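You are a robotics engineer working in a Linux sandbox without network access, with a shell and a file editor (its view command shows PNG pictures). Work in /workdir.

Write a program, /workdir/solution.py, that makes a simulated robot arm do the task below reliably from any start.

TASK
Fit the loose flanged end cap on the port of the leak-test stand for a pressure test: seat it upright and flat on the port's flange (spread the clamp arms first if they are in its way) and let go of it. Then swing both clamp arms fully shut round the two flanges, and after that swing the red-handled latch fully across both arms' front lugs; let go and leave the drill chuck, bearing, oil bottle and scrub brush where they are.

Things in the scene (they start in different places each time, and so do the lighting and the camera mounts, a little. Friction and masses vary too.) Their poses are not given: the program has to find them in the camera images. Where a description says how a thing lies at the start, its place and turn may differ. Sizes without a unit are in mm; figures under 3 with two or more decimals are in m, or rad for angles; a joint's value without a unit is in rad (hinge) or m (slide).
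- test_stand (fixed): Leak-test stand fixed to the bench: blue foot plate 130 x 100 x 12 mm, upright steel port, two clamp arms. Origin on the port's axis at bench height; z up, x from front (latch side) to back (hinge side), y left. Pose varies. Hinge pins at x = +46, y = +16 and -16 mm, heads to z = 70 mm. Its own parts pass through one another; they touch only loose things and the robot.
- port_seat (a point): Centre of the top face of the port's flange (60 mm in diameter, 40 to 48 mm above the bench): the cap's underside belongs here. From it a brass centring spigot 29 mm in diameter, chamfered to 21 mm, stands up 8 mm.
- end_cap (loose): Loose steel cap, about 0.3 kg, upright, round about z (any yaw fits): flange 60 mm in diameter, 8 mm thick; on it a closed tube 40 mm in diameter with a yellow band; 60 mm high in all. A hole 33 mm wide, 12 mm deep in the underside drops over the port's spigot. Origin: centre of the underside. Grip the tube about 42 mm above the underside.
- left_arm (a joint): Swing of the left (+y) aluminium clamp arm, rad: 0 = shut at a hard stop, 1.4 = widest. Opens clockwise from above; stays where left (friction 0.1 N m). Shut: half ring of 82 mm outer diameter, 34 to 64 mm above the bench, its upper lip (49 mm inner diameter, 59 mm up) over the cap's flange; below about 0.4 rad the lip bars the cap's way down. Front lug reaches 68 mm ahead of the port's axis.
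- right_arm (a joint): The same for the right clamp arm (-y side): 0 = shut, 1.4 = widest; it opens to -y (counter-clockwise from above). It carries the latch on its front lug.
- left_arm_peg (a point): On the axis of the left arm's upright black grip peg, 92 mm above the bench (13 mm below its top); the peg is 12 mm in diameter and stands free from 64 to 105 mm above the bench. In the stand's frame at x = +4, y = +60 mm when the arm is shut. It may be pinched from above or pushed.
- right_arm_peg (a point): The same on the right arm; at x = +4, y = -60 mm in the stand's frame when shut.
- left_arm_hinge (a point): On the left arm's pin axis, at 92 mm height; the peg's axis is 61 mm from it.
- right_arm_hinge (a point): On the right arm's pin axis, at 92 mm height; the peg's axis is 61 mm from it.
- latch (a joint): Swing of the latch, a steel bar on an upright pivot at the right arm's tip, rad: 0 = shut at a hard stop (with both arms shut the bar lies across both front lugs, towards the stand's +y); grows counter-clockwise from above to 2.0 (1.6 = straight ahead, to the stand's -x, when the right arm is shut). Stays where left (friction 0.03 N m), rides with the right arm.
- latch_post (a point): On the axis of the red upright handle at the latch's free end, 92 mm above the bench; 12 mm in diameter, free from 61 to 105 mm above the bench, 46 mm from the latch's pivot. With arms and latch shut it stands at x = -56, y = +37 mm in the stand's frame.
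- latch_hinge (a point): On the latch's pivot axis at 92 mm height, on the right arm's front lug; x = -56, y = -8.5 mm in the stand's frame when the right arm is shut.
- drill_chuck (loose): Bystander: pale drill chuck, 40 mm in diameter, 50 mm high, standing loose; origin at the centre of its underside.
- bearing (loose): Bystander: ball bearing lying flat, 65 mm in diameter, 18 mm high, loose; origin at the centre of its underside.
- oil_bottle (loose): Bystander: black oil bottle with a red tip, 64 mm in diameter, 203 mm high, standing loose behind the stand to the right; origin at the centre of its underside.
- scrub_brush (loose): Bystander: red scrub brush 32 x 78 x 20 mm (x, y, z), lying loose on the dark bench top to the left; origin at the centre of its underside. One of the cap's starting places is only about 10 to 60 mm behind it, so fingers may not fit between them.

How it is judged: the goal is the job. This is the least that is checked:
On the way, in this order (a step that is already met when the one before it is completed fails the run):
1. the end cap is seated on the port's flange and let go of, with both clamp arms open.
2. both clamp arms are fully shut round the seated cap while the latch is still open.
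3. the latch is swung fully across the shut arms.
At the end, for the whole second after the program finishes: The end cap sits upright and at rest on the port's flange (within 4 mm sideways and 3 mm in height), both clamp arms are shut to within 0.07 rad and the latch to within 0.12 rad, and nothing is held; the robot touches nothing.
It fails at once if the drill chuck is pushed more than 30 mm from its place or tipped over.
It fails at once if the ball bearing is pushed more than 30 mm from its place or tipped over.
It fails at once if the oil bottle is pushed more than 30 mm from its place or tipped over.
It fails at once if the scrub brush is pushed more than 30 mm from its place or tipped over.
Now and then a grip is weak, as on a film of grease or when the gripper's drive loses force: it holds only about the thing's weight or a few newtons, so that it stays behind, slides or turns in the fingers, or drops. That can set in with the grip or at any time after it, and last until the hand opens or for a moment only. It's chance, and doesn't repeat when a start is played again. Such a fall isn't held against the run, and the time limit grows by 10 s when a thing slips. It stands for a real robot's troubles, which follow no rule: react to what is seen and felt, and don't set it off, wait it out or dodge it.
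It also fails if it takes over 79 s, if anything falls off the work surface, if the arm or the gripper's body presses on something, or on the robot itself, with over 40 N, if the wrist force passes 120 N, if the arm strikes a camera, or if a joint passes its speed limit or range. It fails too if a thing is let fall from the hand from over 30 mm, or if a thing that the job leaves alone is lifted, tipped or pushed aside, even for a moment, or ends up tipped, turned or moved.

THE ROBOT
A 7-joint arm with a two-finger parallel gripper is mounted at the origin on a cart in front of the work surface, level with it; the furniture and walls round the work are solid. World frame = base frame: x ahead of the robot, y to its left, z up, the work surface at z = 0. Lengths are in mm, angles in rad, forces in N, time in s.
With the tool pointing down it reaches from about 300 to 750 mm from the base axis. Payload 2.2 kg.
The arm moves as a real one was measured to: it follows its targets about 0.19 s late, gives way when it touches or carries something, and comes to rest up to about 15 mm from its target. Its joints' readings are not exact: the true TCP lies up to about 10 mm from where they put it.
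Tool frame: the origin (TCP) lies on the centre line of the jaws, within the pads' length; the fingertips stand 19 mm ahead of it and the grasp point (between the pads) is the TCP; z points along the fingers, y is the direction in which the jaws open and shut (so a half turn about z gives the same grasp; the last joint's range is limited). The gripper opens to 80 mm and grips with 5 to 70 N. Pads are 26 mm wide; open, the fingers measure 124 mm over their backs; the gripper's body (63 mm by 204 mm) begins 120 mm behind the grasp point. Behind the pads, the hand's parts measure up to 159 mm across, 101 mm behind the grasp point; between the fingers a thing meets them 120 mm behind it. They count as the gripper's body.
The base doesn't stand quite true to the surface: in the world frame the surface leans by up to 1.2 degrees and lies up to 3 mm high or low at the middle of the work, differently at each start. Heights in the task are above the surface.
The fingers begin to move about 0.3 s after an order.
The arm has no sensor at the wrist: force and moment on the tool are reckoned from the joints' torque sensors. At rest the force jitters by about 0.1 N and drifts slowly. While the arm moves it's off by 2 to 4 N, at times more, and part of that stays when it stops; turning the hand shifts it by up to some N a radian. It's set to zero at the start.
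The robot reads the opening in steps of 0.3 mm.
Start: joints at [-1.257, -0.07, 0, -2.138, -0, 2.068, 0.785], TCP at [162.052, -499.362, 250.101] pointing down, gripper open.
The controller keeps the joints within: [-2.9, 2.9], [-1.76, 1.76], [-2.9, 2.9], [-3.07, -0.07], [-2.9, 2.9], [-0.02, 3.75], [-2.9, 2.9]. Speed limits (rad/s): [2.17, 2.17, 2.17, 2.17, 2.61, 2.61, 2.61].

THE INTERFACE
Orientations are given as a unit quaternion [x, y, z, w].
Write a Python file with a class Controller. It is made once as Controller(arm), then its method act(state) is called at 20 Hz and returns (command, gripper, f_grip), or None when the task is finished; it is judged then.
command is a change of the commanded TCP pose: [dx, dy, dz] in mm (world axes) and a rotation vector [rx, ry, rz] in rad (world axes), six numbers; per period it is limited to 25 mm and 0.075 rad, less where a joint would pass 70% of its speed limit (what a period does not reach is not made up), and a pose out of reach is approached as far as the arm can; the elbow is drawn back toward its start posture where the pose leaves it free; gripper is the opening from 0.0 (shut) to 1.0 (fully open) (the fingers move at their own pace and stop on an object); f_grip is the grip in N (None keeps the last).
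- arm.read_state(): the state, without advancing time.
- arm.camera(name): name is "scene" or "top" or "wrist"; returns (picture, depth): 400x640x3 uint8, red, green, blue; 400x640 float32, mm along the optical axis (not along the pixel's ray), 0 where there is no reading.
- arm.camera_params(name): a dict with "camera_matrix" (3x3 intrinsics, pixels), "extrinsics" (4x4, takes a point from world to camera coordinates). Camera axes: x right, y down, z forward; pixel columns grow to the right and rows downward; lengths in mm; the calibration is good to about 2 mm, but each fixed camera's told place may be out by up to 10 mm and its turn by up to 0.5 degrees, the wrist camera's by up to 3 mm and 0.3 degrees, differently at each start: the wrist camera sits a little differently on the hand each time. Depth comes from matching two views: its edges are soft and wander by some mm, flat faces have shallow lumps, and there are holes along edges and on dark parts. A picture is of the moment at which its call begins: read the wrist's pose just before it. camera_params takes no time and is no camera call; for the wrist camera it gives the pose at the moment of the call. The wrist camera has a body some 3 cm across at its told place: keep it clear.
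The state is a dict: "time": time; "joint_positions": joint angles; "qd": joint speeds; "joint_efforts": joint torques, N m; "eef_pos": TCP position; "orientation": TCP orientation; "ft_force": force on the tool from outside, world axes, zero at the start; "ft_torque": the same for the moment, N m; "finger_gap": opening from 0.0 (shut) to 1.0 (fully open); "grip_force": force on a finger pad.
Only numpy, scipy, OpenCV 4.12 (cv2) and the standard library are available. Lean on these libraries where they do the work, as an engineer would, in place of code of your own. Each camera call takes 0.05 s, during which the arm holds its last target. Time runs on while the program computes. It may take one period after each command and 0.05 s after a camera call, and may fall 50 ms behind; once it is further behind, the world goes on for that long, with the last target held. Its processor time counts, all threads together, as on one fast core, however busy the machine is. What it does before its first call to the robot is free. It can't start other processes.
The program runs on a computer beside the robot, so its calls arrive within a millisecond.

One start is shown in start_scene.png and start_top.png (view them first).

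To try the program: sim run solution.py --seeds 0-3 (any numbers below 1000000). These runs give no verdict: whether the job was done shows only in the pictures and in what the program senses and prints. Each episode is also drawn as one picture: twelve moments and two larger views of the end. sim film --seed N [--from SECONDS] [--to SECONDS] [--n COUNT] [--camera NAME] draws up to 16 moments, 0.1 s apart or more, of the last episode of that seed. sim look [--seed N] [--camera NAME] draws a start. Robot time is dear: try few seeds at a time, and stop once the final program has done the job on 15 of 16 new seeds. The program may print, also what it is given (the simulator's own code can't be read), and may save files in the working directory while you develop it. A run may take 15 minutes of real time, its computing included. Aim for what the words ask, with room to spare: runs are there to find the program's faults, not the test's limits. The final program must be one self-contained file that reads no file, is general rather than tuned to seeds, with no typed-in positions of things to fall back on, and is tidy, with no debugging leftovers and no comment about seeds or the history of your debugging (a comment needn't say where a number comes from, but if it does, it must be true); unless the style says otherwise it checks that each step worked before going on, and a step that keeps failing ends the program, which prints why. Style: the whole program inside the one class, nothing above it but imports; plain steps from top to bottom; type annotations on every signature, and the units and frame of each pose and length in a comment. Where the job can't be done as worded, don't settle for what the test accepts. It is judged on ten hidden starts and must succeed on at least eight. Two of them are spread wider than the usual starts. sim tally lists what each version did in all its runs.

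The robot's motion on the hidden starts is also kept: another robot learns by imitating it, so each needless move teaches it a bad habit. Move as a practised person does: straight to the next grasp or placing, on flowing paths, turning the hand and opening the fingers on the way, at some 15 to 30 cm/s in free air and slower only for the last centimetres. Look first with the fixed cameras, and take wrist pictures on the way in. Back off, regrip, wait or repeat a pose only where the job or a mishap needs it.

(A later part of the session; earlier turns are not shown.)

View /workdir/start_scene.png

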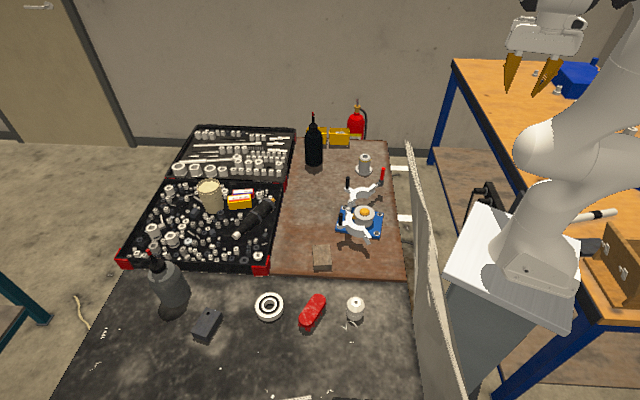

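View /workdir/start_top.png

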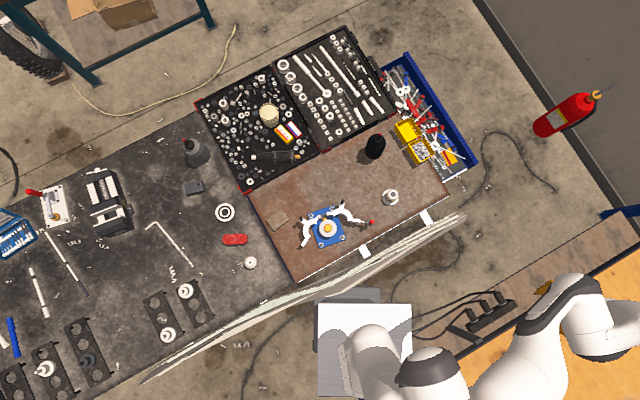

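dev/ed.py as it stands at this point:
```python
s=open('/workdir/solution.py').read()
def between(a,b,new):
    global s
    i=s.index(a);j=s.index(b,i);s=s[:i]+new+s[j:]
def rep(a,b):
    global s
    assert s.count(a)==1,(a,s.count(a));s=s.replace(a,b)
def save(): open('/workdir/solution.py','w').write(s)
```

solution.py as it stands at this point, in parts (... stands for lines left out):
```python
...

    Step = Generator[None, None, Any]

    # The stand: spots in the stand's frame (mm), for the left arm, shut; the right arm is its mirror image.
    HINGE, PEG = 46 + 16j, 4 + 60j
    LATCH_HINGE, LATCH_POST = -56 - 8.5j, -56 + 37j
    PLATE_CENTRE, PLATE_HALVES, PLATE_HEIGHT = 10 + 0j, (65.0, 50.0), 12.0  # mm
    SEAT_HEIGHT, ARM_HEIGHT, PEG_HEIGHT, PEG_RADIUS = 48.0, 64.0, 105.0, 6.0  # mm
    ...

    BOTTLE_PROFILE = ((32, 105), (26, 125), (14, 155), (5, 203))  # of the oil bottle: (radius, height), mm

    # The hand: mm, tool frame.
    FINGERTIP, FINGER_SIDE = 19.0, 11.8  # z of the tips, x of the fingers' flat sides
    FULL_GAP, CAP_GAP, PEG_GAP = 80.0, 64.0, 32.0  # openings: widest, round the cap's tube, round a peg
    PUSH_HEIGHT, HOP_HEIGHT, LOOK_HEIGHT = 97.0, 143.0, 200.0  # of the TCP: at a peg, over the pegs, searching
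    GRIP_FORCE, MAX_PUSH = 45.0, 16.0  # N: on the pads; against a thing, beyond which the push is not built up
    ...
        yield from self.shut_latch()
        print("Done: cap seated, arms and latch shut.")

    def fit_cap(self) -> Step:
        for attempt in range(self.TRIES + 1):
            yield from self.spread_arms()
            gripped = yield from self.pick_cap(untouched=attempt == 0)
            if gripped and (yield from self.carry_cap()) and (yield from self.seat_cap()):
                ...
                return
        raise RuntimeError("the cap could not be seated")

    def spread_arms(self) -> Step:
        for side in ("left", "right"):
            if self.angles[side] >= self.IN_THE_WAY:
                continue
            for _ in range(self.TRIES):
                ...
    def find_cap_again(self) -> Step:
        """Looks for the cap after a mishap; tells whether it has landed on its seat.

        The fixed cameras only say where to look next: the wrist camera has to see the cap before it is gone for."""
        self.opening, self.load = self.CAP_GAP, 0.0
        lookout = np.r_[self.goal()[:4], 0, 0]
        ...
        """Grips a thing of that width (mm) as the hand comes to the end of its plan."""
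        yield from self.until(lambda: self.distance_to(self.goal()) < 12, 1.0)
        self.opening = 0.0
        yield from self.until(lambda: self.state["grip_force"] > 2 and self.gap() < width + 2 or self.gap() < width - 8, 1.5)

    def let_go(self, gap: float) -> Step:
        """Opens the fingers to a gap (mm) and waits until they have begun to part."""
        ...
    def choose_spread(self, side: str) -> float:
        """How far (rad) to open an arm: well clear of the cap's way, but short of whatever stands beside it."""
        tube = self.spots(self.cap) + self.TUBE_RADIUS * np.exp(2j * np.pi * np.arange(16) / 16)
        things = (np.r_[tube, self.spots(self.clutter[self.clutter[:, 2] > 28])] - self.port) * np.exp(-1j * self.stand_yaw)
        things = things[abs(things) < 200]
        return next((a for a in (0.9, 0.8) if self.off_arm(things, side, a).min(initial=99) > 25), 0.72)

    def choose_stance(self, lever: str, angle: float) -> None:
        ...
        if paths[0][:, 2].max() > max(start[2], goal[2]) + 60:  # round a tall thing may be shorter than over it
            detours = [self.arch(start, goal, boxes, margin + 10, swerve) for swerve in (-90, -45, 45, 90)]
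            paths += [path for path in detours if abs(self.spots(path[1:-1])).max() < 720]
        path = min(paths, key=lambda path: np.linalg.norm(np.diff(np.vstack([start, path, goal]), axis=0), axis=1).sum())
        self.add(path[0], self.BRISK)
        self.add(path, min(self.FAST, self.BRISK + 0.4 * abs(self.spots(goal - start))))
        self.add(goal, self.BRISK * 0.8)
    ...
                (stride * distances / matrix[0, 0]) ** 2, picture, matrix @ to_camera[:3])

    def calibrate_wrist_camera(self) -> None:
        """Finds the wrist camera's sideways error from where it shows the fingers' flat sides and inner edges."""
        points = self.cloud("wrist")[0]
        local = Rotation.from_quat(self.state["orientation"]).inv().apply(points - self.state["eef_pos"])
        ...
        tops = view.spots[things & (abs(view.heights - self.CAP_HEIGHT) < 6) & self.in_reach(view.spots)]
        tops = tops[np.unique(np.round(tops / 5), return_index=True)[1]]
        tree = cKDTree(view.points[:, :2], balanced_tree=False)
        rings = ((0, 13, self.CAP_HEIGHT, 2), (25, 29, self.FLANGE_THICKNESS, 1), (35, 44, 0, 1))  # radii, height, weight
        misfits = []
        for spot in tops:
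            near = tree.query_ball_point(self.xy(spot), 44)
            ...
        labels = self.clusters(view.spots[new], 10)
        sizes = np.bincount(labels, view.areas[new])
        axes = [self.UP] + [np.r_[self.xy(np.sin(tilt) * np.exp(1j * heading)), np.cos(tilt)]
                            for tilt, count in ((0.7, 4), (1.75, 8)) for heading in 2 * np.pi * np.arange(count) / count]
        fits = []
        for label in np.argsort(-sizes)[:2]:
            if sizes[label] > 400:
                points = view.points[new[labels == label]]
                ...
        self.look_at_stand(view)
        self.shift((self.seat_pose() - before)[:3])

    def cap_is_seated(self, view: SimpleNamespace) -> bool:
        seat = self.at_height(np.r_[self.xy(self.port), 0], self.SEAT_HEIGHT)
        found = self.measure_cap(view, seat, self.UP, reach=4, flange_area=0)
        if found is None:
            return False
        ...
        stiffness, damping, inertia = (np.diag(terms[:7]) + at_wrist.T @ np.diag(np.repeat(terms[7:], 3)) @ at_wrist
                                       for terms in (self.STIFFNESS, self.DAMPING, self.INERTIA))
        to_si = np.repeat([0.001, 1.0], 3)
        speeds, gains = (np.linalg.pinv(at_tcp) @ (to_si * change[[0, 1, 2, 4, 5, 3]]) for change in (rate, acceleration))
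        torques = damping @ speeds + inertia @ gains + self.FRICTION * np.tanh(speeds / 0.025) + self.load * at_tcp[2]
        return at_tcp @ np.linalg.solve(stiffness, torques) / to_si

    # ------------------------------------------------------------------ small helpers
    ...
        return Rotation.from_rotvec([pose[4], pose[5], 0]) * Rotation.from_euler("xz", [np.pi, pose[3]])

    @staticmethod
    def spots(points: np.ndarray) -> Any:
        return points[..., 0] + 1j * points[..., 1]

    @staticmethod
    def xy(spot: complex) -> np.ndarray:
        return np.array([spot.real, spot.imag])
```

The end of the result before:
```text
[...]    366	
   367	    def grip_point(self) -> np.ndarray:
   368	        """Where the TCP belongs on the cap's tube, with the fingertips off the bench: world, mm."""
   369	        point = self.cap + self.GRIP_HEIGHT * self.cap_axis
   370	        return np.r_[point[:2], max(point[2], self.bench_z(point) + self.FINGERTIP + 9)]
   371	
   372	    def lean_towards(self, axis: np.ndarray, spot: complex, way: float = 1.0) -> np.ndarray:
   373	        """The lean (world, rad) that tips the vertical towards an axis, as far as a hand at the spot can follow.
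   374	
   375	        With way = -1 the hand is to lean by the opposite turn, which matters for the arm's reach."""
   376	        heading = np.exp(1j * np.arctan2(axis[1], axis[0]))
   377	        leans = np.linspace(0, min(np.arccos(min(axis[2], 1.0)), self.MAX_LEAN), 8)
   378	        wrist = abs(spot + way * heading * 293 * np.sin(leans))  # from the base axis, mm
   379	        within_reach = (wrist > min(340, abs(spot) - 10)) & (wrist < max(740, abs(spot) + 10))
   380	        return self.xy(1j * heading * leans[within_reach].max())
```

```bash
cd /workdir && cat > dev/e16.py <<'EOF'
import sys; sys.path.insert(0,'dev')
from ed import *
rep('''        yield from self.until(lambda: self.state["grip_force"] > 2 and self.gap() < width + 2 or self.gap() < width - 8, 1.5)
''','''        yield from self.until(lambda: self.gap() < (width + 2 if self.state["grip_force"] > 2 else width - 8), 1.5)
''')
rep('''        things = (np.r_[tube, self.spots(self.clutter[self.clutter[:, 2] > 28])] - self.port) * np.exp(-1j * self.stand_yaw)
        things = things[abs(things) < 200]
''','''        things = np.r_[tube, self.spots(self.clutter[self.clutter[:, 2] > 28])] - self.port
        things = things[abs(things) < 200] * np.exp(-1j * self.stand_yaw)  # stand frame
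''')
rep('''        path = min(paths, key=lambda path: np.linalg.norm(np.diff(np.vstack([start, path, goal]), axis=0), axis=1).sum())
''','''        lengths = [np.linalg.norm(np.diff(np.vstack([start, path, goal]), axis=0), axis=1).sum() for path in paths]
        path = paths[np.argmin(lengths)]
''')
rep('''        rings = ((0, 13, self.CAP_HEIGHT, 2), (25, 29, self.FLANGE_THICKNESS, 1), (35, 44, 0, 1))  # radii, height, weight
''','''        # Top, flange and bench: inner radius, outer radius, height (mm) and weight in the misfit.
        rings = ((0, 13, self.CAP_HEIGHT, 2), (25, 29, self.FLANGE_THICKNESS, 1), (35, 44, 0, 1))
''')
rep('''                            for tilt, count in ((0.7, 4), (1.75, 8)) for heading in 2 * np.pi * np.arange(count) / count]
''','''                            for tilt, count in ((0.7, 4), (1.75, 8))
                            for heading in 2 * np.pi * np.arange(count) / count]
''')
rep('''        speeds, gains = (np.linalg.pinv(at_tcp) @ (to_si * change[[0, 1, 2, 4, 5, 3]]) for change in (rate, acceleration))
        torques = damping @ speeds + inertia @ gains + self.FRICTION * np.tanh(speeds / 0.025) + self.load * at_tcp[2]
''','''        qd, qdd = (np.linalg.pinv(at_tcp) @ (to_si * change[[0, 1, 2, 4, 5, 3]]) for change in (rate, acceleration))
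        torques = damping @ qd + inertia @ qdd + self.FRICTION * np.tanh(qd / 0.025) + self.load * at_tcp[2]
''')
rep("    def fit_cap(self) -> Step:\n",'    def fit_cap(self) -> Step:\n        """Gets the cap onto its seat, starting afresh from wherever a mishap leaves it."""\n')
rep("    def spread_arms(self) -> Step:\n",'    def spread_arms(self) -> Step:\n        """Swings open each clamp arm that is in the cap\'s way, and checks it while rising."""\n')
rep("    def cap_is_seated(self, view: SimpleNamespace) -> bool:\n",'    def cap_is_seated(self, view: SimpleNamespace) -> bool:\n        """Whether a wrist view shows the cap upright on the port\'s flange."""\n')
rep("    def spots(points: np.ndarray) -> Any:\n",'    def spots(points: np.ndarray) -> Any:\n        """The spots of points or poses (mm, same frame)."""\n')
rep("    def xy(spot: complex) -> np.ndarray:\n",'    def xy(spot: complex) -> np.ndarray:\n        """A spot as [x, y] (mm, same frame)."""\n')
rep("""    # The stand: spots in the stand's frame (mm), for the left arm, shut; the right arm is its mirror image.
    HINGE, PEG = 46 + 16j, 4 + 60j
""","""    # The stand: spots in the stand's frame (mm), with the arms and the latch shut.
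    HINGE, PEG = 46 + 16j, 4 + 60j  # of the left arm; the right arm is its mirror image
""")
rep("""    # The hand: mm, tool frame.
    FINGERTIP, FINGER_SIDE = 19.0, 11.8  # z of the tips, x of the fingers' flat sides
""","""    # The hand: mm.
    FINGERTIP, FINGER_SIDE = 19.0, 11.8  # tool frame: z of the tips, x of the fingers' flat sides
""")
rep('''        """Finds the wrist camera's sideways error from where it shows the fingers' flat sides and inner edges."""''',
'''        """Finds the wrist camera's sideways error from where it shows the fingers' flat sides and inner edges."""''')
rep('''        """Makes''','') if False else None
rep("the wrist camera has to see the cap before it is gone for.","the hand goes down only to a cap that its own camera sees.")
rep("        The fixed cameras only say where to look next: the hand","        The fixed cameras only say where to look: the hand")
save()
EOF
python3 dev/e16.py; awk 'length>120{print FILENAME": "FNR": "length}' solution.py; python3 -m pyflakes solution.py; cat -n solution.py | sed -n 380,720p
```

```bash
cd /workdir && cat -n solution.py | sed -n 720,1040p
```

```text
   380	        wrist = abs(spot + way * heading * 293 * np.sin(leans))  # from the base axis, mm
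   381	        within_reach = (wrist > min(340, abs(spot) - 10)) & (wrist < max(740, abs(spot) + 10))
   382	        return self.xy(1j * heading * leans[within_reach].max())
   383	
   384	    def choose_grasp(self) -> np.ndarray:
   385	        """The grasp pose that keeps the hand clear of the cap's neighbours with the least turning."""
   386	        point = self.grip_point()
   387	        radial = np.angle(self.spots(point))
   388	        easy = (radial + self.stand_yaw) / 2
   389	        yaws, lean = np.maximum(easy + np.linspace(-1.6, 1.6, 17), radial - 1.6), np.zeros(2)
   390	        if self.cap_axis[2] < np.cos(0.1):
   391	            lean = self.lean_towards(self.cap_axis, self.spots(point))
   392	        if self.cap_axis[2] < np.cos(self.MAX_LEAN / 2):  # a fallen cap is taken squarely across its tube
   393	            along = np.angle(self.spots(self.cap_axis))
   394	            yaws = [along + self.half_turns(along, radial + self.WRIST_MIDDLE)]
   395	        things = self.obstacles()
   396	        poses = [np.r_[point, yaw, share * lean] for yaw in yaws for share in ((1, 0.5, 0) if lean.any() else (0,))]
   397	        return max(poses, key=lambda pose: min(self.clearance(pose, self.CAP_GAP, things), 18)
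   398	                   - 5 * abs(pose[3] - easy) + 15 * np.hypot(*pose[4:]))
   399	
   400	    def choose_set_down(self) -> np.ndarray:
   401	        """The pose that stands the held cap most nearly upright where it came from, with room for the hand."""
   402	        things, options = self.obstacles(), []
   403	        for turn in np.linspace(-2.4, 2.4, 13):
   404	            pose = np.r_[self.xy(self.cap_home), 0, self.goal()[3] + turn, 0, 0]
   405	            if turn and abs(pose[3] - np.angle(self.cap_home) - self.WRIST_MIDDLE) > 1.7:
   406	                continue
   407	            pose[4:] = -self.lean_towards(self.rotation(pose).apply(self.held_axis), self.cap_home, way=-1)
   408	            base, axis = self.rotation(pose).apply([self.held, self.held_axis])
   409	            tilt = abs(self.spots(axis))  # sine of what is left of the cap's tilt
   410	            pose = self.at_height(pose, self.FLANGE_RADIUS * tilt) - np.r_[base, 0, 0, 0]
   411	            options.append((min(self.clearance(pose, self.CAP_GAP, things), 18) - 3 * abs(turn) - 40 * tilt, pose))
   412	        return max(options, key=lambda option: option[0])[1]
   413	
   414	    def seat_pose(self) -> np.ndarray:
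   415	        """The pose at which the held cap rests on the port."""
   416	        pose = self.at_height(np.r_[self.xy(self.port), 0, self.stand_yaw, 0, 0], self.SEAT_HEIGHT)
   417	        pose[:3] -= self.rotation(pose).apply(self.held)
   418	        return pose
   419	
   420	    def choose_spread(self, side: str) -> float:
   421	        """How far (rad) to open an arm: well clear of the cap's way, but short of whatever stands beside it."""
   422	        tube = self.spots(self.cap) + self.TUBE_RADIUS * np.exp(2j * np.pi * np.arange(16) / 16)
   423	        things = np.r_[tube, self.spots(self.clutter[self.clutter[:, 2] > 28])] - self.port
   424	        things = things[abs(things) < 200] * np.exp(-1j * self.stand_yaw)  # stand frame
   425	        return next((a for a in (0.9, 0.8) if self.off_arm(things, side, a).min(initial=99) > 25), 0.72)
   426	
   427	    def choose_stance(self, lever: str, angle: float) -> None:
   428	        """Takes the plainest way of swinging a lever to the angle (rad) that leaves the hand room.
   429	
   430	        That is a push with the shut fingers, if need be begun with a skew about the peg (rad) or a rise (mm);
   431	        where the fingers do not fit behind the peg, they pinch it."""
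   432	        rooms = {}
   433	        stances = product((False, True), (0.0, 6.0), (0.0, -0.35, 0.35, -0.7, 0.7))
   434	        for stance in stances:
   435	            self.pinch, self.rise, self.skew = stance
   436	            gap = self.PEG_GAP if self.pinch else 0.0
   437	            rooms[stance] = min(self.clearance(pose, gap, self.clutter) for pose in self.swing_path(lever, angle)[::5])
   438	            if rooms[stance] > 10:
   439	                return
   440	        self.pinch, self.rise, self.skew = max(rooms, key=rooms.get)
   441	
   442	    def swing_path(self, lever: str, angle: float) -> np.ndarray:
   443	        """Poses that take a lever to the angle (rad), with the fingers' flat sides facing along the peg's way."""
   444	        angles = np.linspace(self.angles[lever], angle, 16)
   445	        pegs = np.array([self.peg(lever, a) for a in angles])
   446	        tangents = np.unwrap(np.angle([self.peg(lever, a + (0.01 if angle > 0 else -0.01)) for a in angles] - pegs))
   447	        saved = 0.0 if self.pinch else np.clip((tangents[-1] - tangents[0]) / 2, -0.38, 0.38)  # turning, at either end
   448	        faces = np.linspace(tangents[0] + np.clip(saved + self.skew, -0.5, 0.5), tangents[-1] - saved, 16)
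   449	        yaws = faces + self.half_turns(tangents.mean(), np.angle(self.port) + self.WRIST_MIDDLE / 2)
   450	        backs = 0.0 if self.pinch else self.PEG_RADIUS + self.FINGER_SIDE + np.r_[9, np.zeros(15)]  # mm behind the peg
   451	        spots = pegs - backs * np.exp(1j * faces)
   452	        path = np.c_[spots.real, spots.imag, self.PUSH_HEIGHT + np.linspace(self.rise, 0, 16), yaws, np.zeros((16, 2))]
   453	        path[:, 2] += self.bench_z(path)
   454	        return path
   455	
   456	    def travel(self, goal: np.ndarray, margin: float, carrying: bool = False) -> None:
   457	        """Plans the way to a pose, over or round whatever comes within the margin (mm) of the hand."""
   458	        start = self.goal()
   459	        boxes = self.hand_boxes(2 * self.TUBE_RADIUS if carrying else self.opening)
   460	        if carrying:
   461	            boxes = np.vstack([boxes, [0, 0, self.FLANGE_RADIUS, self.FLANGE_RADIUS, -self.held[2]]])
   462	        paths = [self.arch(start, goal, boxes, margin, swerve=0)]
   463	        if paths[0][:, 2].max() > max(start[2], goal[2]) + 60:  # round a tall thing may be shorter than over it
   464	            detours = [self.arch(start, goal, boxes, margin + 10, swerve) for swerve in (-90, -45, 45, 90)]
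   465	            paths += [path for path in detours if abs(self.spots(path[1:-1])).max() < 720]
   466	        lengths = [np.linalg.norm(np.diff(np.vstack([start, path, goal]), axis=0), axis=1).sum() for path in paths]
   467	        path = paths[np.argmin(lengths)]
   468	        self.add(path[0], self.BRISK)
   469	        self.add(path, min(self.FAST, self.BRISK + 0.4 * abs(self.spots(goal - start))))
   470	        self.add(goal, self.BRISK * 0.8)
   471	
   472	    def arch(self, start: np.ndarray, goal: np.ndarray, boxes: np.ndarray, margin: float, swerve: float) -> np.ndarray:
   473	        """Poses on a way that swerves to the left (mm) and arches over all within the margin (mm) of the boxes."""
   474	        share = np.linspace(0, 1, 25)
   475	        hump = 4 * share * (1 - share)
   476	        path = start + np.outer(share, goal - start)
   477	        path[:, :2] += np.outer(hump, swerve * self.xy(1j * np.exp(1j * np.angle(self.spots(goal - start)))))
   478	        radii = abs(self.spots(path))
   479	        bulge = max(0.0, min(380.0, radii[0], radii[-1]) - radii.min())  # mm, keeps away from the robot's base
   480	        path[:, :2] += np.outer(hump, bulge * path[radii.argmin(), :2] / radii.min())
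   481	
   482	        things = self.obstacles()
   483	        for pose in path:
   484	            lean = pose[5] - 1j * pose[4]  # how far the hand stands aside for each mm behind the TCP, world
   485	            close = things[abs(self.spots(things) - self.spots(pose)) < 115 + margin + 145 * abs(lean)]
   486	            local = (self.spots(close) - self.spots(pose) - lean * boxes[:, 4:]) * np.exp(-1j * pose[3])
   487	            near = ((abs(local.real - boxes[:, :1]) < boxes[:, 2:3] + margin)
   488	                    & (abs(-local.imag - boxes[:, 1:2]) < boxes[:, 3:4] + margin))
   489	            needed = np.max(close[:, 2] - boxes[:, 4:], where=near, initial=0) + 15 + 50 * abs(lean)
   490	            pose[2] = max(pose[2], self.bench_z(pose) + needed)
   491	        outline = np.vstack([np.c_[share, path[:, 2]], [[0, -1e3], [1, -1e3]]])
   492	        ridge = np.sort([i for i in ConvexHull(outline).vertices if i < len(path)])
   493	        path[:, 2] = np.interp(share, share[ridge], path[ridge, 2])
   494	        return path
   495	
   496	    def obstacles(self) -> np.ndarray:
   497	        """All that the hand has to keep clear of, as rows [x, y, height]: world, mm."""
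   498	        return np.vstack([self.clutter, self.stand_points()])
   499	
   500	    def hand_boxes(self, gap: float) -> np.ndarray:
   501	        """The hand at an opening (mm) as rows [x, y, half x, half y, start behind the TCP]: tool frame, mm."""
   502	        fingers = [[0, 0, 13, gap / 2 + thickness, behind]
   503	                   for behind, thickness in ((-self.FINGERTIP, 9), (-5, 16), (10, 24), (30, 32), (55, 40))]
   504	        return np.array(fingers + [[0, 0, 32, 102, 120], [82, 24, 20, 20, 145]])
   505	
   506	    def clearance(self, pose: np.ndarray, gap: float, things: np.ndarray) -> float:
   507	        """Room (mm) between the hand at a pose and opening (mm) and things given as rows [x, y, height]."""
   508	        things = things[abs(self.spots(things) - self.spots(pose)) < 200 + 150 * np.hypot(*pose[4:])]
   509	        local = self.rotation(pose).inv().apply(things + [0, 0, self.bench_z(pose)] - pose[:3])
   510	        boxes = self.hand_boxes(gap)
   511	        apart = np.maximum.reduce([abs(local[:, 0] - boxes[:, :1]) - boxes[:, 2:3],
   512	                                   abs(local[:, 1] - boxes[:, 1:2]) - boxes[:, 3:4], local[:, 2] + boxes[:, 4:]])
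   513	        return float(apart.min(initial=100))
   514	
   515	    # ------------------------------------------------------------------ the stand's and the cap's shapes
   516	
   517	    def on_arm(self, side: str, spot: Any, angle: float) -> Any:
   518	        """Where spots of the shut left arm (stand frame) lie on that side's arm at an angle (rad): world."""
   519	        swung = self.HINGE + (spot - self.HINGE) * np.exp(-1j * angle)
   520	        return self.port + (swung if side == "left" else np.conj(swung)) * np.exp(1j * self.stand_yaw)
   521	
   522	    def peg(self, lever: str, angle: float) -> complex:
   523	        """The spot (world) of a lever's peg when the lever stands at an angle (rad)."""
   524	        if lever != "latch":
   525	            return self.on_arm(lever, self.PEG, angle)
   526	        post = self.LATCH_HINGE + (self.LATCH_POST - self.LATCH_HINGE) * np.exp(1j * angle)
   527	        return self.on_arm("right", np.conj(post), self.angles["right"])
   528	
   529	    def stand_points(self) -> np.ndarray:
   530	        """The stand as it is now, as rows [x, y, height]: world, mm."""
   531	        ring = np.exp(2j * np.pi * np.arange(12) / 12)
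   532	        spine = np.r_[33 * ring[1:6], self.HINGE, 4 + 47j, self.PEG, -35 + 8j, -50 + 8j, -64 + 8j]
   533	        parts = [(self.on_arm(side, spine, self.angles[side]), self.ARM_HEIGHT + 2) for side in ("left", "right")]
   534	        parts += [(self.peg(lever, angle) + self.PEG_RADIUS * ring, self.PEG_HEIGHT)
   535	                  for lever, angle in self.angles.items()]
   536	        hinge = self.on_arm("right", np.conj(self.LATCH_HINGE), self.angles["right"])
   537	        parts += [(np.linspace(hinge, self.peg("latch", self.angles["latch"]), 5), self.ARM_HEIGHT),
   538	                  (self.port + np.r_[0, 12 * ring, 25 * ring], self.SEAT_HEIGHT + 8)]
   539	        return np.vstack([np.c_[spots.real, spots.imag, np.full(len(spots), height)] for spots, height in parts])
   540	
   541	    @staticmethod
   542	    def off_box(spots: np.ndarray, centre: complex, half_x: float, half_y: float) -> np.ndarray:
   543	        """How far spots lie outside a rectangle (mm, any one frame; negative inside)."""
   544	        return np.maximum(abs(spots.real - centre.real) - half_x, abs(spots.imag - centre.imag) - half_y)
   545	
   546	    def off_arm(self, spots: np.ndarray, side: str, angle: Any) -> np.ndarray:
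   547	        """How far (mm) spots in the stand's frame lie outside the outline of an arm at an angle (rad)."""
   548	        shut = self.HINGE + ((spots if side == "left" else spots.conj()) - self.HINGE) * np.exp(1j * angle)
   549	        ring = np.maximum(abs(abs(shut) - 32.75) - 8.25, np.maximum(3 - shut.imag, 0.45 * shut.real - 0.89 * shut.imag))
   550	        lug = self.off_box(shut, -50 + 8.5j, 18, 5.5)
   551	        stalk = self.off_box(shut, 4 + 50j, 8, 18)
   552	        link = self.off_box(shut, 39 + 17j, 13, 7)
   553	        return np.minimum(np.minimum(ring, lug), np.minimum(stalk, link))
   554	
   555	    def on_stand(self, spots: np.ndarray, heights: np.ndarray) -> np.ndarray:
   556	        """Which points, given by their spots (world) and heights (mm), belong to the stand."""
   557	        local = (spots - self.port) * np.exp(-1j * self.stand_yaw)
   558	        parts = [(self.off_box(local, self.PLATE_CENTRE, *self.PLATE_HALVES), self.PLATE_HEIGHT),
   559	                 (abs(local) - self.FLANGE_RADIUS, self.SEAT_HEIGHT),
   560	                 (abs(local) - 14.5, self.SEAT_HEIGHT + 8)]  # (how far outside a part's outline, its height), mm
   561	        parts += [(self.off_arm(local, side, self.angles[side]), self.ARM_HEIGHT + 6) for side in ("left", "right")]
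   562	        parts += [(abs(spots - self.peg(lever, angle)) - self.PEG_RADIUS, self.PEG_HEIGHT)
   563	                  for lever, angle in self.angles.items()]
   564	        return np.any([(outside < 3) & (heights < top + 3) for outside, top in parts], axis=0)
   565	
   566	    def off_cap(self, points: np.ndarray, base: np.ndarray, axis: np.ndarray) -> tuple[np.ndarray, np.ndarray]:
   567	        """Distances (mm) of points from the surface of a cap at base (world) along axis, and from that axis."""
   568	        along = (points - base) @ axis
   569	        radial = np.linalg.norm(points - base - np.outer(along, axis), axis=1)
   570	        tube = np.maximum(radial - self.TUBE_RADIUS, abs(along - self.CAP_HEIGHT / 2) - self.CAP_HEIGHT / 2)
   571	        tube = np.maximum(tube, (radial - self.TUBE_RADIUS + along - self.CAP_HEIGHT + 3.5) / np.sqrt(2))  # chamfer
   572	        flange = np.maximum(radial - self.FLANGE_RADIUS,
   573	                            abs(along - self.FLANGE_THICKNESS / 2) - self.FLANGE_THICKNESS / 2)
   574	        return np.minimum(tube, flange), radial
   575	
   576	    # ------------------------------------------------------------------ seeing
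   577	
   578	    def survey(self) -> None:
   579	        """First look: bench, stand, cap and clutter from above, and the wrist camera's seat from the fingers."""
   580	        self.calibrate_wrist_camera()
   581	        view = self.view("top")
   582	        self.find_stand(view)
   583	        from_stand = cKDTree(self.stand_points()[:, :2]).query(view.points[:, :2], distance_upper_bound=24)[0]
   584	        things = (view.heights > 12) & (view.heights < 215) & (abs(view.spots) > 200) & (abs(view.spots) < 900)
   585	        things &= (from_stand > 24) | (view.heights > self.PEG_HEIGHT + 5)
   586	        things &= abs(view.spots - self.spots(view.tcp)) > 150  # not the robot's own hand
   587	        self.find_cap(view, things)
   588	        self.cap_home = self.spots(self.cap)
   589	
   590	        # The cap's own points include its smear, which lies behind it along the camera's rays.
   591	        top = self.cap + self.CAP_HEIGHT * self.UP
   592	        rays = view.points - view.eye
   593	        behind_top = np.linalg.norm(np.cross(top - view.eye, rays), axis=1) / np.linalg.norm(rays, axis=1)
   594	        things &= (behind_top > self.TUBE_RADIUS + 10) & (abs(view.spots - self.cap_home) > self.FLANGE_RADIUS + 6)
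   595	        clutter = np.c_[view.points[things, :2], view.heights[things]]
   596	        clutter = np.vstack([clutter, self.bottle_points(clutter)])
   597	        clutter = clutter[np.argsort(-clutter[:, 2])]
   598	        self.clutter = clutter[np.unique(np.round(self.spots(clutter) / 7), return_index=True)[1]]
   599	
   600	    def bottle_points(self, clutter: np.ndarray) -> np.ndarray:
   601	        """Rows [x, y, height] (world, mm) that fill in the dark wall and thin tip of each bottle in the clutter."""
   602	        necks = self.spots(clutter[(clutter[:, 2] > 140) & (clutter[:, 2] < 165)])
   603	        labels = self.clusters(necks, 20) if len(necks) else []
   604	        ring = np.exp(2j * np.pi * np.arange(32) / 32)
   605	        rows = []
   606	        for label in np.unique(labels):
   607	            neck = necks[labels == label]
   608	            if len(neck) > 8 and abs(neck - neck.mean()).max() < 32:
   609	                for radius, height in self.BOTTLE_PROFILE:
   610	                    rows += [[spot.real, spot.imag, height] for spot in neck.mean() + radius * ring]
   611	        return np.reshape(rows, (-1, 3))
   612	
   613	    def view(self, camera: str) -> SimpleNamespace:
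   614	        """Takes a picture; returns its points (world, mm) with their spots, heights, colours and areas (mm^2)."""
   615	        self.state = self.arm.read_state()
   616	        tcp, tool = np.array(self.state["eef_pos"]), Rotation.from_quat(self.state["orientation"]).as_matrix()
   617	        points, pixels, areas, picture, projection = self.cloud(camera)
   618	        if camera == "wrist":
   619	            local = (points - tcp) @ tool - self.camera_error  # tool frame
   620	            fingers = (abs(local[:, 0]) < 18) & (abs(local[:, 1]) > self.gap() / 2 - 2) & (local[:, 2] < 25)
   621	            keep = ~fingers & (local[:, 2] > -40)
   622	            points, pixels, areas = local[keep] @ tool.T + tcp, pixels[keep], areas[keep]
   623	        bench = self.fit_bench(points)
   624	        if camera == "wrist" or not self.bench.any():
   625	            self.bench = bench
   626	        heights = points[:, 2] - points[:, :2] @ bench[:2] - bench[2]
   627	        points[:, 2] = self.bench_z(points) + heights
   628	        hue, saturation, _ = cv2.split(cv2.cvtColor(picture, cv2.COLOR_RGB2HSV))
   629	        red = ((hue < 7) | (hue > 172)) & (saturation > 140)
   630	        blue = (hue > 95) & (hue < 122) & (saturation > 100)
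   631	        blur, thinning = (1.5, 2.5) if camera == "wrist" else (4.0, 24.0)  # mm: depth error; thin parts read this low
   632	        plate = blue.flat[pixels] & (abs(heights - self.PLATE_HEIGHT) < 2 * blur)
   633	        eye = -np.linalg.solve(projection[:, :3], projection[:, 3])  # the camera's place, world, mm
   634	        return SimpleNamespace(points=points, spots=self.spots(points), heights=heights, areas=areas,
   635	                               red=red.flat[pixels], plate=plate, blur=blur, thinning=thinning,
   636	                               red_picture=red, projection=projection, eye=eye, tcp=tcp, tool=tool)
   637	
   638	    def cloud(self, camera: str) -> tuple[np.ndarray, ...]:
   639	        """Takes a picture; returns its points (world, mm) less the smear at depth edges, their flat pixel indices
   640	        and areas (mm^2), the picture itself and the matrix that projects world points into it."""
   641	        params = self.arm.camera_params(camera)
   642	        picture, depth = self.arm.camera(camera)
   643	        matrix, to_camera = np.array(params["camera_matrix"]), np.array(params["extrinsics"])
   644	        square = np.ones((3, 3), np.uint8)
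   645	        steps = cv2.dilate(depth, square) - cv2.erode(np.where(depth > 0, depth, np.float32(1e4)), square)
   646	        stride, steepest = (2, 8) if camera == "wrist" else (1, 25)  # pixels; depth step in pixel widths
   647	        sound = (depth > 0) & (steps < steepest * depth / matrix[0, 0])
   648	        rows, columns = (stride * index for index in np.nonzero(sound[::stride, ::stride]))
   649	        distances = depth[rows, columns].astype(float)
   650	        local = np.c_[columns, rows, np.ones(len(rows))] @ np.linalg.inv(matrix).T * distances[:, None]
   651	        return ((local - to_camera[:3, 3]) @ to_camera[:3, :3], rows * depth.shape[1] + columns,
   652	                (stride * distances / matrix[0, 0]) ** 2, picture, matrix @ to_camera[:3])
   653	
   654	    def calibrate_wrist_camera(self) -> None:
   655	        """Finds the wrist camera's sideways error from where it shows the fingers' flat sides and inner edges."""
   656	        points = self.cloud("wrist")[0]
   657	        local = Rotation.from_quat(self.state["orientation"]).inv().apply(points - self.state["eef_pos"])
   658	        fingers = local[(local[:, 2] > -40) & (local[:, 2] < 5) & (abs(local[:, 0]) < 25)]
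   659	        left, right = fingers[fingers[:, 1] > 0, 1], fingers[fingers[:, 1] < 0, 1]
   660	        if min(len(left), len(right)) > 100:
   661	            self.camera_error[:2] = (np.percentile(fingers[:, 0], 80) - self.FINGER_SIDE,
   662	                                     (np.percentile(left, 3) + np.percentile(right, 97)) / 2 - 0.7)
   663	
   664	    def fit_bench(self, points: np.ndarray) -> np.ndarray:
   665	        """The bench's plane in points (world, mm), as coefficients of z over [x, y, 1]."""
   666	        near = points[(abs(points[:, 2] - self.bench_z(points)) < 28) & self.in_reach(self.spots(points))][::7]
   667	        if len(near) < 150:
   668	            return self.bench
   669	        terms = np.c_[near[:, :2], np.ones(len(near))]
   670	        plane = self.bench + [0, 0, np.percentile(near[:, 2] - terms @ self.bench, 35)]
   671	        for tolerance in (9, 5, 3, 2.5):
   672	            flat = abs(terms @ plane - near[:, 2]) < tolerance
   673	            plane = np.linalg.lstsq(terms[flat], near[flat, 2], rcond=None)[0]
   674	        return plane if np.hypot(plane[0], plane[1]) < 0.06 else self.bench
   675	
   676	    @staticmethod
   677	    def clusters(spots: np.ndarray, cell: float) -> np.ndarray:
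   678	        """Labels spots so that those in touching cells of that size (mm) share a label."""
   679	        cells = np.c_[spots.real - spots.real.min(), spots.imag - spots.imag.min()] // cell
   680	        index = tuple(cells.astype(int).T)
   681	        grid = np.zeros(cells.max(axis=0).astype(int) + 1, bool)
   682	        grid[index] = True
   683	        return ndimage.label(grid, np.ones((3, 3)))[0][index]
   684	
   685	    def find_stand(self, view: SimpleNamespace) -> None:
   686	        """Finds the stand anywhere within reach by its blue plate; the arms tell its front from its back."""
   687	        blue = view.spots[view.plate & self.in_reach(view.spots)]
   688	        if len(blue) < 50:
   689	            raise RuntimeError("the stand's blue plate is not in sight")
   690	        labels = self.clusters(blue, 20)
   691	        blue = blue[labels == np.bincount(labels).argmax()]
   692	        centre, _, degrees = cv2.minAreaRect(np.c_[blue.real, blue.imag].astype(np.float32))
   693	        upper = view.spots[(abs(view.heights - 58) < 16) & (abs(view.spots - complex(*centre)) < 140)]
   694	        options = []
   695	        for yaw in np.radians(degrees) + np.pi / 2 * np.arange(4):
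   696	            port = complex(*centre) - self.PLATE_CENTRE * np.exp(1j * yaw)
   697	            local = (upper - port) * np.exp(-1j * yaw)
   698	            score = sum(self.scan_arm(local, side)[1] for side in ("left", "right"))
   699	            options.append((score + np.sum(abs(local) < self.FLANGE_RADIUS), port, np.angle(np.exp(1j * yaw))))
   700	        _, self.port, self.stand_yaw = max(options, key=lambda option: option[0])
   701	        if not self.look_at_stand(view):
   702	            raise RuntimeError("the stand's port and arms could not be made out")
   703	
   704	        # From afar the latch's thin handle has no sound depth, so it is looked for by its colour along its arc.
   705	        angles = np.linspace(0, 2, 81)
   706	        handles = np.array([self.at_height(np.r_[self.xy(self.peg("latch", a)), 0], 90) for a in angles])
   707	        pixels = np.c_[handles, np.ones(len(angles))] @ view.projection.T
   708	        redness = ndimage.map_coordinates(cv2.GaussianBlur(view.red_picture.astype(np.float32), (0, 0), 2),
   709	                                          (pixels[:, 1::-1] / pixels[:, 2:]).T, order=1)
   710	        self.angles["latch"] = angles[redness.argmax()]
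   711	
   712	    def scan_arm(self, spots: np.ndarray, side: str) -> tuple[float, int]:
   713	        """The angle (rad) at which an arm covers most of the spots (stand frame), and how many that is."""
   714	        angles = np.linspace(0, 1.4, 29)
   715	        counts = np.sum(self.off_arm(spots[abs(spots) > self.FLANGE_RADIUS + 2], side, angles[:, None]) < 1.5, axis=1)
   716	        return angles[counts.argmax()], counts.max()
   717	
   718	    def look_at_stand(self, view: SimpleNamespace) -> bool:
   719	        """Refits the stand's place, its arms and its latch to a view; what is out of sight stays as it was."""
   720	        radii = abs(view.spots - self.port)
```

```text
   720	        radii = abs(view.spots - self.port)
   721	        plate = (radii < 130) & view.plate
   722	        lowest = np.where(radii < 55, self.SEAT_HEIGHT - 2 * view.blur, self.ARM_HEIGHT - view.thinning)
   723	        upper = (radii < 140) & (view.heights > lowest) & (view.heights < self.ARM_HEIGHT + 9)
   724	        if view.areas[upper].sum() < 1500 or view.areas[plate].sum() < 300:
   725	            return False
   726	        lean = self.spots(self.bench) * (view.heights - self.SEAT_HEIGHT)  # the stand leans with the bench
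   727	        spots, areas, on_plate = (values[plate | upper] for values in (view.spots + lean, view.areas, plate))
   728	
   729	        def in_stand(fit: np.ndarray, chosen: np.ndarray) -> np.ndarray:
   730	            return (spots[chosen] - complex(fit[0], fit[1])) * np.exp(-1j * fit[2])
   731	
   732	        def outside(fit: np.ndarray, chosen: np.ndarray) -> np.ndarray:
   733	            local = in_stand(fit, chosen)
   734	            arms = np.minimum(self.off_arm(local, "left", fit[3]), self.off_arm(local, "right", fit[4]))
   735	            return np.where(on_plate[chosen], self.off_box(local, self.PLATE_CENTRE, *self.PLATE_HALVES),
   736	                            np.minimum(arms, abs(local) - self.FLANGE_RADIUS))
   737	
   738	        def refined(start: np.ndarray, chosen: np.ndarray, softness: float, inset: float) -> np.ndarray:
   739	            scale = np.array([1, 1, 0.01, 0.02, 0.02])  # mm, mm, rad, rad, rad
   740	
   741	            def misses(step: np.ndarray) -> np.ndarray:
   742	                trial = start + step * scale
   743	                past_stops = np.repeat(200 * np.minimum(trial[3:], 0), 20)
   744	                return np.r_[np.maximum(outside(trial, chosen) + inset, 0), 0.2 * step, past_stops]
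   745	
   746	            return start + scale * least_squares(misses, np.zeros(5), loss="cauchy", f_scale=softness,
   747	                                                 max_nfev=10, ftol=1e-4).x
   748	
   749	        # Draw the outline round a sample of the points, then fit it closely to the points along its edges.
   750	        fit = np.r_[self.xy(self.port), self.stand_yaw, self.angles["left"], self.angles["right"]]
   751	        every = np.arange(len(spots))
   752	        stride = len(every) // 900 + 1
   753	        sample = every[::stride]
   754	        fit = refined(fit, sample[outside(fit, sample) < 30], softness=6.0, inset=1.2)
   755	        for index, side in ((3, "left"), (4, "right")):
   756	            angle, count = self.scan_arm(in_stand(fit, sample[~on_plate[sample]]), side)
   757	            if count * stride * areas[~on_plate].mean() > 450 and abs(angle - fit[index]) > 0.08:
   758	                fit[index] = angle
   759	        fit = refined(fit, sample[outside(fit, sample) < 12], softness=2.0, inset=1.2)
   760	        edges = every[abs(outside(fit, every)) < 2 + view.blur]
   761	        fit = refined(fit, edges[::len(edges) // 1500 + 1], softness=view.blur, inset=1.7)
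   762	        inside = outside(fit, every) < view.blur
   763	        if inside[on_plate].mean() < 0.9 or areas[inside & ~on_plate].sum() < 1400:
   764	            return False
   765	
   766	        self.shift_map(complex(fit[0], fit[1]) - self.port)
   767	        self.stand_yaw = fit[2]
   768	        local = in_stand(fit, every)
   769	        far = ~on_plate & (abs(local - self.HINGE.real) > 55) & (abs(local) > self.FLANGE_RADIUS + 2)
   770	        for index, side in ((3, "left"), (4, "right")):
   771	            if areas[far & (self.off_arm(local, side, fit[index]) < 1)].sum() > 200:
   772	                self.angles[side] = fit[index]
   773	        self.look_at_latch(view)
   774	        return True
   775	
   776	    def shift_map(self, offset: complex) -> None:
   777	        """Moves all that has been seen by an offset (world, mm): it shares one camera error."""
   778	        self.port, self.cap_home = self.port + offset, self.cap_home + offset
   779	        self.clutter, self.cap = (points + [offset.real, offset.imag, 0] for points in (self.clutter, self.cap))
   780	
   781	    def look_at_latch(self, view: SimpleNamespace) -> None:
   782	        """Updates the latch's angle if the top of its red handle is in a view."""
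   783	        hinge = self.on_arm("right", np.conj(self.LATCH_HINGE), self.angles["right"])
   784	        red = view.red & (abs(abs(view.spots - hinge) - 46) < 15) & (abs(view.heights - self.PEG_HEIGHT) < 4)
   785	        if view.areas[red].sum() > 35:
   786	            half_open = self.peg("latch", 1.0) - hinge
   787	            self.angles["latch"] = 1.0 + np.angle((view.spots[red].mean() - hinge) / half_open)
   788	
   789	    def find_cap(self, view: SimpleNamespace, things: np.ndarray) -> None:
   790	        """Finds the upright cap among the marked points of a view by its heights in rings round its axis."""
   791	        tops = view.spots[things & (abs(view.heights - self.CAP_HEIGHT) < 6) & self.in_reach(view.spots)]
   792	        tops = tops[np.unique(np.round(tops / 5), return_index=True)[1]]
   793	        tree = cKDTree(view.points[:, :2], balanced_tree=False)
   794	        # Top, flange and bench: inner radius, outer radius, height (mm) and weight in the misfit.
   795	        rings = ((0, 13, self.CAP_HEIGHT, 2), (25, 29, self.FLANGE_THICKNESS, 1), (35, 44, 0, 1))
   796	        misfits = []
   797	        for spot in tops:
   798	            near = tree.query_ball_point(self.xy(spot), 44)
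   799	            radii, heights = abs(view.spots[near] - spot), view.heights[near]
   800	            errors = [abs(heights[(radii >= inner) & (radii < outer)] - height) for inner, outer, height, _ in rings]
   801	            misfits.append(sum(ring[3] * (np.percentile(error, 60) if len(error) > 8 else 99)
   802	                               for ring, error in zip(rings, errors)))
   803	        if min(misfits, default=99) > 32:
   804	            raise RuntimeError("the cap is not in sight")
   805	        spot = tops[abs(tops - tops[np.argmin(misfits)]) < self.TUBE_RADIUS].mean()
   806	        self.cap = self.at_height(np.r_[self.xy(spot), 0], 0.0)
   807	
   808	    def search_for_cap(self, view: SimpleNamespace) -> Optional[SimpleNamespace]:
   809	        """Looks for the cap, standing or fallen, among the points of a view that nothing known accounts for."""
   810	        known = self.obstacles()
   811	        about = self.in_reach(view.spots) & (abs(view.spots - (self.port + self.cap_home) / 2) < 420)
   812	        hand = (abs(view.spots - self.spots(view.tcp)) < 80) & (view.points[:, 2] > view.tcp[2] - self.FINGERTIP - 8)
   813	        low = np.flatnonzero(about & ~hand & (view.heights > 20) & (view.heights < 135))
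   814	        neighbours = cKDTree(known[:, :2]).query(view.points[low, :2], 24, distance_upper_bound=4 + 5 * view.blur)[1]
   815	        new = low[view.heights[low] > np.r_[known[:, 2], 0][neighbours].max(axis=1) + 12]  # no neighbour: height 0
   816	        if len(new) == 0:
   817	            return None
   818	        labels = self.clusters(view.spots[new], 10)
   819	        sizes = np.bincount(labels, view.areas[new])
   820	        axes = [self.UP] + [np.r_[self.xy(np.sin(tilt) * np.exp(1j * heading)), np.cos(tilt)]
   821	                            for tilt, count in ((0.7, 4), (1.75, 8))
   822	                            for heading in 2 * np.pi * np.arange(count) / count]
   823	        fits = []
   824	        for label in np.argsort(-sizes)[:2]:
   825	            if sizes[label] > 400:
   826	                points = view.points[new[labels == label]]
   827	                centre = np.r_[points[:, :2].mean(axis=0), np.percentile(points[:, 2], 90) - 30]
   828	                fits += [self.measure_cap(view, centre - self.CAP_HEIGHT / 2 * axis, axis, reach=15) for axis in axes]
   829	        return max(filter(None, fits), key=lambda found: found.area, default=None)
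   830	
   831	    def measure_cap(self, view: SimpleNamespace, base: np.ndarray, axis: np.ndarray, reach: float = 25.0,
   832	                    flange_area: float = 100.0) -> Optional[SimpleNamespace]:
   833	        """Fits the cap to a view within reach (mm) of a guess; at least flange_area (mm^2) of its flange must show.
   834	
   835	        Returns its base (world, mm), its axis (world) and the area that fits (mm^2), or None if it is not there."""
   836	        near = np.flatnonzero((abs(view.spots - self.spots(base)) < 70 + reach) & (view.heights > 2 * view.blur + 1))
   837	        near = near[self.off_cap(view.points[near], base, axis)[0] < reach]
   838	        near = near[~self.on_stand(view.spots[near], view.heights[near])]
   839	        stride = len(near) // 500 + 1
   840	        points, areas = view.points[near[::stride]], stride * view.areas[near[::stride]]
   841	        if areas.sum() < 700:
   842	            return None
   843	        middle = self.CAP_HEIGHT / 2
   844	
   845	        def placed(fit: np.ndarray) -> tuple[np.ndarray, np.ndarray]:
   846	            direction = fit[3:] / np.linalg.norm(fit[3:])
   847	            return fit[:3] - middle * direction, direction
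   848	
   849	        start = fit = np.r_[base + middle * axis, 40 * axis]
   850	        for softness, stiffness in ((8.0, 8.0), (1.2, 0.3)):  # mm; how firmly the guessed axis is kept
   851	            fit = least_squares(lambda f: np.r_[self.off_cap(points, *placed(f))[0],
   852	                                                np.repeat(stiffness * (f - start)[3:] / 4, 16)], fit,
   853	                                loss="cauchy", f_scale=softness, max_nfev=12, ftol=1e-3).x
   854	        base, axis = placed(fit)
   855	        off, radial = self.off_cap(points, base, axis)
   856	        on = abs(off) < view.blur
   857	        tube = on & ((points - base) @ axis > 2 * self.FLANGE_THICKNESS)
   858	        flange = on & (radial > self.TUBE_RADIUS + 3)
   859	        if areas[tube].sum() < 550 or areas[flange].sum() < flange_area or on.sum() < 0.6 * np.sum(off < 4):
   860	            return None
   861	        return SimpleNamespace(base=base, axis=axis, area=areas[on].sum() - areas[off < -2 * view.blur].sum())
   862	
   863	    def look_at_held_cap(self, view: SimpleNamespace) -> None:
   864	        """Updates how the cap sits in the fingers from a wrist view."""
   865	        found = self.measure_cap(view, view.tcp + view.tool @ self.held, view.tool @ self.held_axis, flange_area=0)
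   866	        if found is not None:
   867	            self.held, self.held_axis = (found.base - view.tcp) @ view.tool, found.axis @ view.tool
   868	
   869	    def look_while_carrying(self) -> None:
   870	        """Measures the cap in the fingers and the stand in one wrist picture, and aims the plan accordingly."""
   871	        before = self.seat_pose()
   872	        view = self.view("wrist")
   873	        self.look_at_held_cap(view)
   874	        self.look_at_stand(view)
   875	        self.shift((self.seat_pose() - before)[:3])
   876	
   877	    def cap_is_seated(self, view: SimpleNamespace) -> bool:
   878	        """Whether a wrist view shows the cap upright on the port's flange."""
   879	        seat = self.at_height(np.r_[self.xy(self.port), 0], self.SEAT_HEIGHT)
   880	        found = self.measure_cap(view, seat, self.UP, reach=4, flange_area=0)
   881	        if found is None:
   882	            return False
   883	        off = found.base + self.CAP_HEIGHT * (found.axis - self.UP) - seat  # of its top, which is what shows best
   884	        return np.hypot(off[0], off[1]) < 6 and abs(off[2]) < 2.5 and found.axis[2] > np.cos(0.1)
   885	
   886	    # ------------------------------------------------------------------ moving
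   887	
   888	    def add(self, poses: np.ndarray, speed: float) -> None:
   889	        """Appends straight legs through one or more poses to the plan, at a speed (mm/s)."""
   890	        path = np.vstack([self.goal(), poses])
   891	        legs = np.diff(path, axis=0)
   892	        times = np.r_[0, np.cumsum(np.maximum(np.linalg.norm(legs[:, :3], axis=1) / speed,
   893	                                              np.linalg.norm(legs[:, 3:] / self.TURN_RATES, axis=1)))]
   894	        if times[-1] > 1e-6:
   895	            ticks = np.linspace(0, times[-1], max(1, round(times[-1] / self.PERIOD)) + 1)[1:]
   896	            self.plan += list(np.array([np.interp(ticks, times, column) for column in path.T]).T)
   897	
   898	    def shift(self, offset: np.ndarray) -> None:
   899	        """Moves the rest of the plan by an offset (world, mm)."""
   900	        self.plan = [pose + np.r_[offset, 0, 0, 0] for pose in self.plan or [self.goal()]]
   901	
   902	    def until(self, done: Callable[[], bool], patience: float = 3.0) -> Step:
   903	        """Follows the plan until done() holds, or for patience (s) beyond the plan's end."""
   904	        deadline = self.state["time"] + len(self.plan) * self.PERIOD + patience
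   905	        while not done() and self.state["time"] < deadline:
   906	            yield
   907	
   908	    def servo(self) -> np.ndarray:
   909	        """This period's command: the next smoothed pose, led by the arm's expected give and trimmed by feedback."""
   910	        state = self.arm.read_state()
   911	        periods = int(np.clip(round((state["time"] - self.history[-1][0]) / self.PERIOD), 1, 2))
   912	        for _ in range(periods):  # the plan waits for a hand that has strayed from it
   913	            self.window.append(self.plan.pop(0) if self.plan and not self.astray else self.window[-1])
   914	        weights = np.hanning(len(self.window))[1:-1]
   915	        last, target, coming = (np.average(list(self.window)[i:i + len(weights)], 0, weights) for i in range(3))
   916	        self.history.append(np.r_[state["time"], target])
   917	
   918	        history = np.array(self.history)
   919	        due = np.array([np.interp(state["time"] - self.LAG, history[:, 0], column) for column in history.T[1:]])
   920	        twist = (self.rotation(due) * Rotation.from_quat(state["orientation"]).inv()).as_rotvec()
   921	        error = np.r_[due[:3] - state["eef_pos"], twist]
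   922	        if -np.dot(state["ft_force"], error[:3]) <= self.MAX_PUSH * np.linalg.norm(error[:3]):
   923	            self.trim = self.trim + 1.5 * periods * self.PERIOD * error  # also makes up for commands cut short
   924	        strayed = np.linalg.norm(error[:3]) > 20 or np.linalg.norm(twist) > 0.2
   925	        self.astray = self.astray + periods * self.PERIOD if strayed else 0.0
   926	        if self.astray > 3:
   927	            raise RuntimeError("the hand cannot follow its path")
   928	        limits = np.repeat([12.0, 0.05], 3)  # mm, rad
   929	        error = np.clip(error, -limits, limits)
   930	        offset = self.trim + 0.5 * error + np.repeat([0.07, 0.0], 3) * (error - self.error) / (periods * self.PERIOD)
   931	        offset += self.give(state, (coming - last) / (2 * self.PERIOD), (coming - 2 * target + last) / self.PERIOD ** 2)
   932	        self.error = error
   933	
   934	        move = target[:3] + offset[:3] - self.sent_position
   935	        turn = (Rotation.from_rotvec(offset[3:]) * self.rotation(target) * self.sent_rotation.inv()).as_rotvec()
   936	        move /= max(1.0, np.linalg.norm(move) / 24)
   937	        turn /= max(1.0, np.linalg.norm(turn) / 0.074)
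   938	        self.sent_position = self.sent_position + move
   939	        self.sent_rotation = Rotation.from_rotvec(turn) * self.sent_rotation
   940	        return np.r_[move, turn]
   941	
   942	    def give(self, state: dict, rate: np.ndarray, acceleration: np.ndarray) -> np.ndarray:
   943	        """How far the springy arm stays behind a pose that changes at this rate and acceleration: world, mm and rad."""
   944	        frame, origins, axes = np.eye(4), [], []
   945	        for (a, d, alpha), angle in zip(self.LINKS, state["joint_positions"]):
   946	            link = np.eye(4)
   947	            link[:3, :3] = Rotation.from_euler("XZ", [alpha, angle]).as_matrix()
   948	            link[:3, 3] = a, -d * np.sin(alpha), d * np.cos(alpha)
   949	            frame = frame @ link
   950	            origins.append(frame[:3, 3])
   951	            axes.append(frame[:3, 2])
   952	        at_tcp, at_wrist = (np.c_[np.cross(axes, point - np.array(origins)), axes].T  # Jacobians, SI
   953	                            for point in (np.array(state["eef_pos"]) / 1000, origins[-1] + 0.078 * axes[-1]))
   954	        stiffness, damping, inertia = (np.diag(terms[:7]) + at_wrist.T @ np.diag(np.repeat(terms[7:], 3)) @ at_wrist
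   955	                                       for terms in (self.STIFFNESS, self.DAMPING, self.INERTIA))
   956	        to_si = np.repeat([0.001, 1.0], 3)
   957	        qd, qdd = (np.linalg.pinv(at_tcp) @ (to_si * change[[0, 1, 2, 4, 5, 3]]) for change in (rate, acceleration))
   958	        torques = damping @ qd + inertia @ qdd + self.FRICTION * np.tanh(qd / 0.025) + self.load * at_tcp[2]
   959	        return at_tcp @ np.linalg.solve(stiffness, torques) / to_si
   960	
   961	    # ------------------------------------------------------------------ small helpers
   962	
   963	    def goal(self) -> np.ndarray:
   964	        """The pose at which the plan ends."""
   965	        return (self.plan[-1] if self.plan else self.window[-1]).copy()
   966	
   967	    def distance_to(self, pose: np.ndarray) -> float:
   968	        """From the TCP to a pose, mm."""
   969	        return float(np.linalg.norm(pose[:3] - self.state["eef_pos"]))
   970	
   971	    def z_above(self, pose: np.ndarray) -> float:
   972	        """How far the TCP is above a pose, mm."""
   973	        return self.state["eef_pos"][2] - pose[2]
   974	
   975	    def held_up(self) -> bool:
   976	        """Whether something under the hand keeps it from following its target down."""
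   977	        return self.error[2] < -6 and self.speed < 12
   978	
   979	    def time_to_go(self) -> float:
   980	        """Until the TCP is about at the plan's end, s."""
   981	        waiting = sum(not np.array_equal(pose, self.goal()) for pose in list(self.window)[5:])
   982	        return (len(self.plan) + waiting) * self.PERIOD + self.LAG
   983	
   984	    def arrived(self) -> bool:
   985	        """Whether the plan has run out and the smoothed target has come to rest."""
   986	        return not self.plan and np.allclose(self.history[-1][1:], self.goal(), rtol=0, atol=0.01)
   987	
   988	    def gap(self) -> float:
   989	        """Between the pads, mm."""
   990	        return self.state["finger_gap"] * self.FULL_GAP
   991	
   992	    def holding(self) -> bool:
   993	        """Whether the closing fingers, which yield a few mm, are being kept apart by the cap's tube."""
   994	        narrowest = 10 if self.state["grip_force"] > 2 else 2 * self.TUBE_RADIUS - 9  # mm
   995	        return self.opening == 0 and narrowest < self.gap() < 2 * self.TUBE_RADIUS + 4
   996	
   997	    def held_well(self, slide: float) -> bool:
   998	        """Whether the cap sits straight in the fingers, and has not slid down them by more than slide (mm)."""
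   999	        return self.holding() and self.held_axis[2] < -np.cos(0.12) and self.held[2] < self.GRIP_HEIGHT + slide
  1000	
  1001	    def bench_z(self, points: np.ndarray) -> Any:
  1002	        """The bench's z (world, mm) under points or poses."""
  1003	        return points[..., :2] @ self.bench[:2] + self.bench[2]
  1004	
  1005	    def at_height(self, pose: np.ndarray, height: float) -> np.ndarray:
  1006	        """A pose or point (world) moved up or down to a height (mm) above the bench."""
  1007	        return np.r_[pose[:2], self.bench_z(pose) + height, pose[3:]]
  1008	
  1009	    @staticmethod
  1010	    def half_turns(yaw: float, wanted: float) -> float:
  1011	        """The multiple of a half turn (rad) that brings a yaw nearest to the wanted one."""
  1012	        return np.pi * np.round((wanted - yaw) / np.pi)
  1013	
  1014	    @staticmethod
  1015	    def in_reach(spots: np.ndarray) -> np.ndarray:
  1016	        """Which spots (world) the downward hand can get to."""
  1017	        return (abs(spots) > 270) & (abs(spots) < 800)
  1018	
  1019	    @staticmethod
  1020	    def rotation(pose: np.ndarray) -> Rotation:
  1021	        """The tool's axes in the world at a pose."""
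  1022	        return Rotation.from_rotvec([pose[4], pose[5], 0]) * Rotation.from_euler("xz", [np.pi, pose[3]])
  1023	
  1024	    @staticmethod
  1025	    def spots(points: np.ndarray) -> Any:
  1026	        """The spots of points or poses (mm, same frame)."""
  1027	        return points[..., 0] + 1j * points[..., 1]
  1028	
  1029	    @staticmethod
  1030	    def xy(spot: complex) -> np.ndarray:
  1031	        """A spot as [x, y] (mm, same frame)."""
  1032	        return np.array([spot.real, spot.imag])
```

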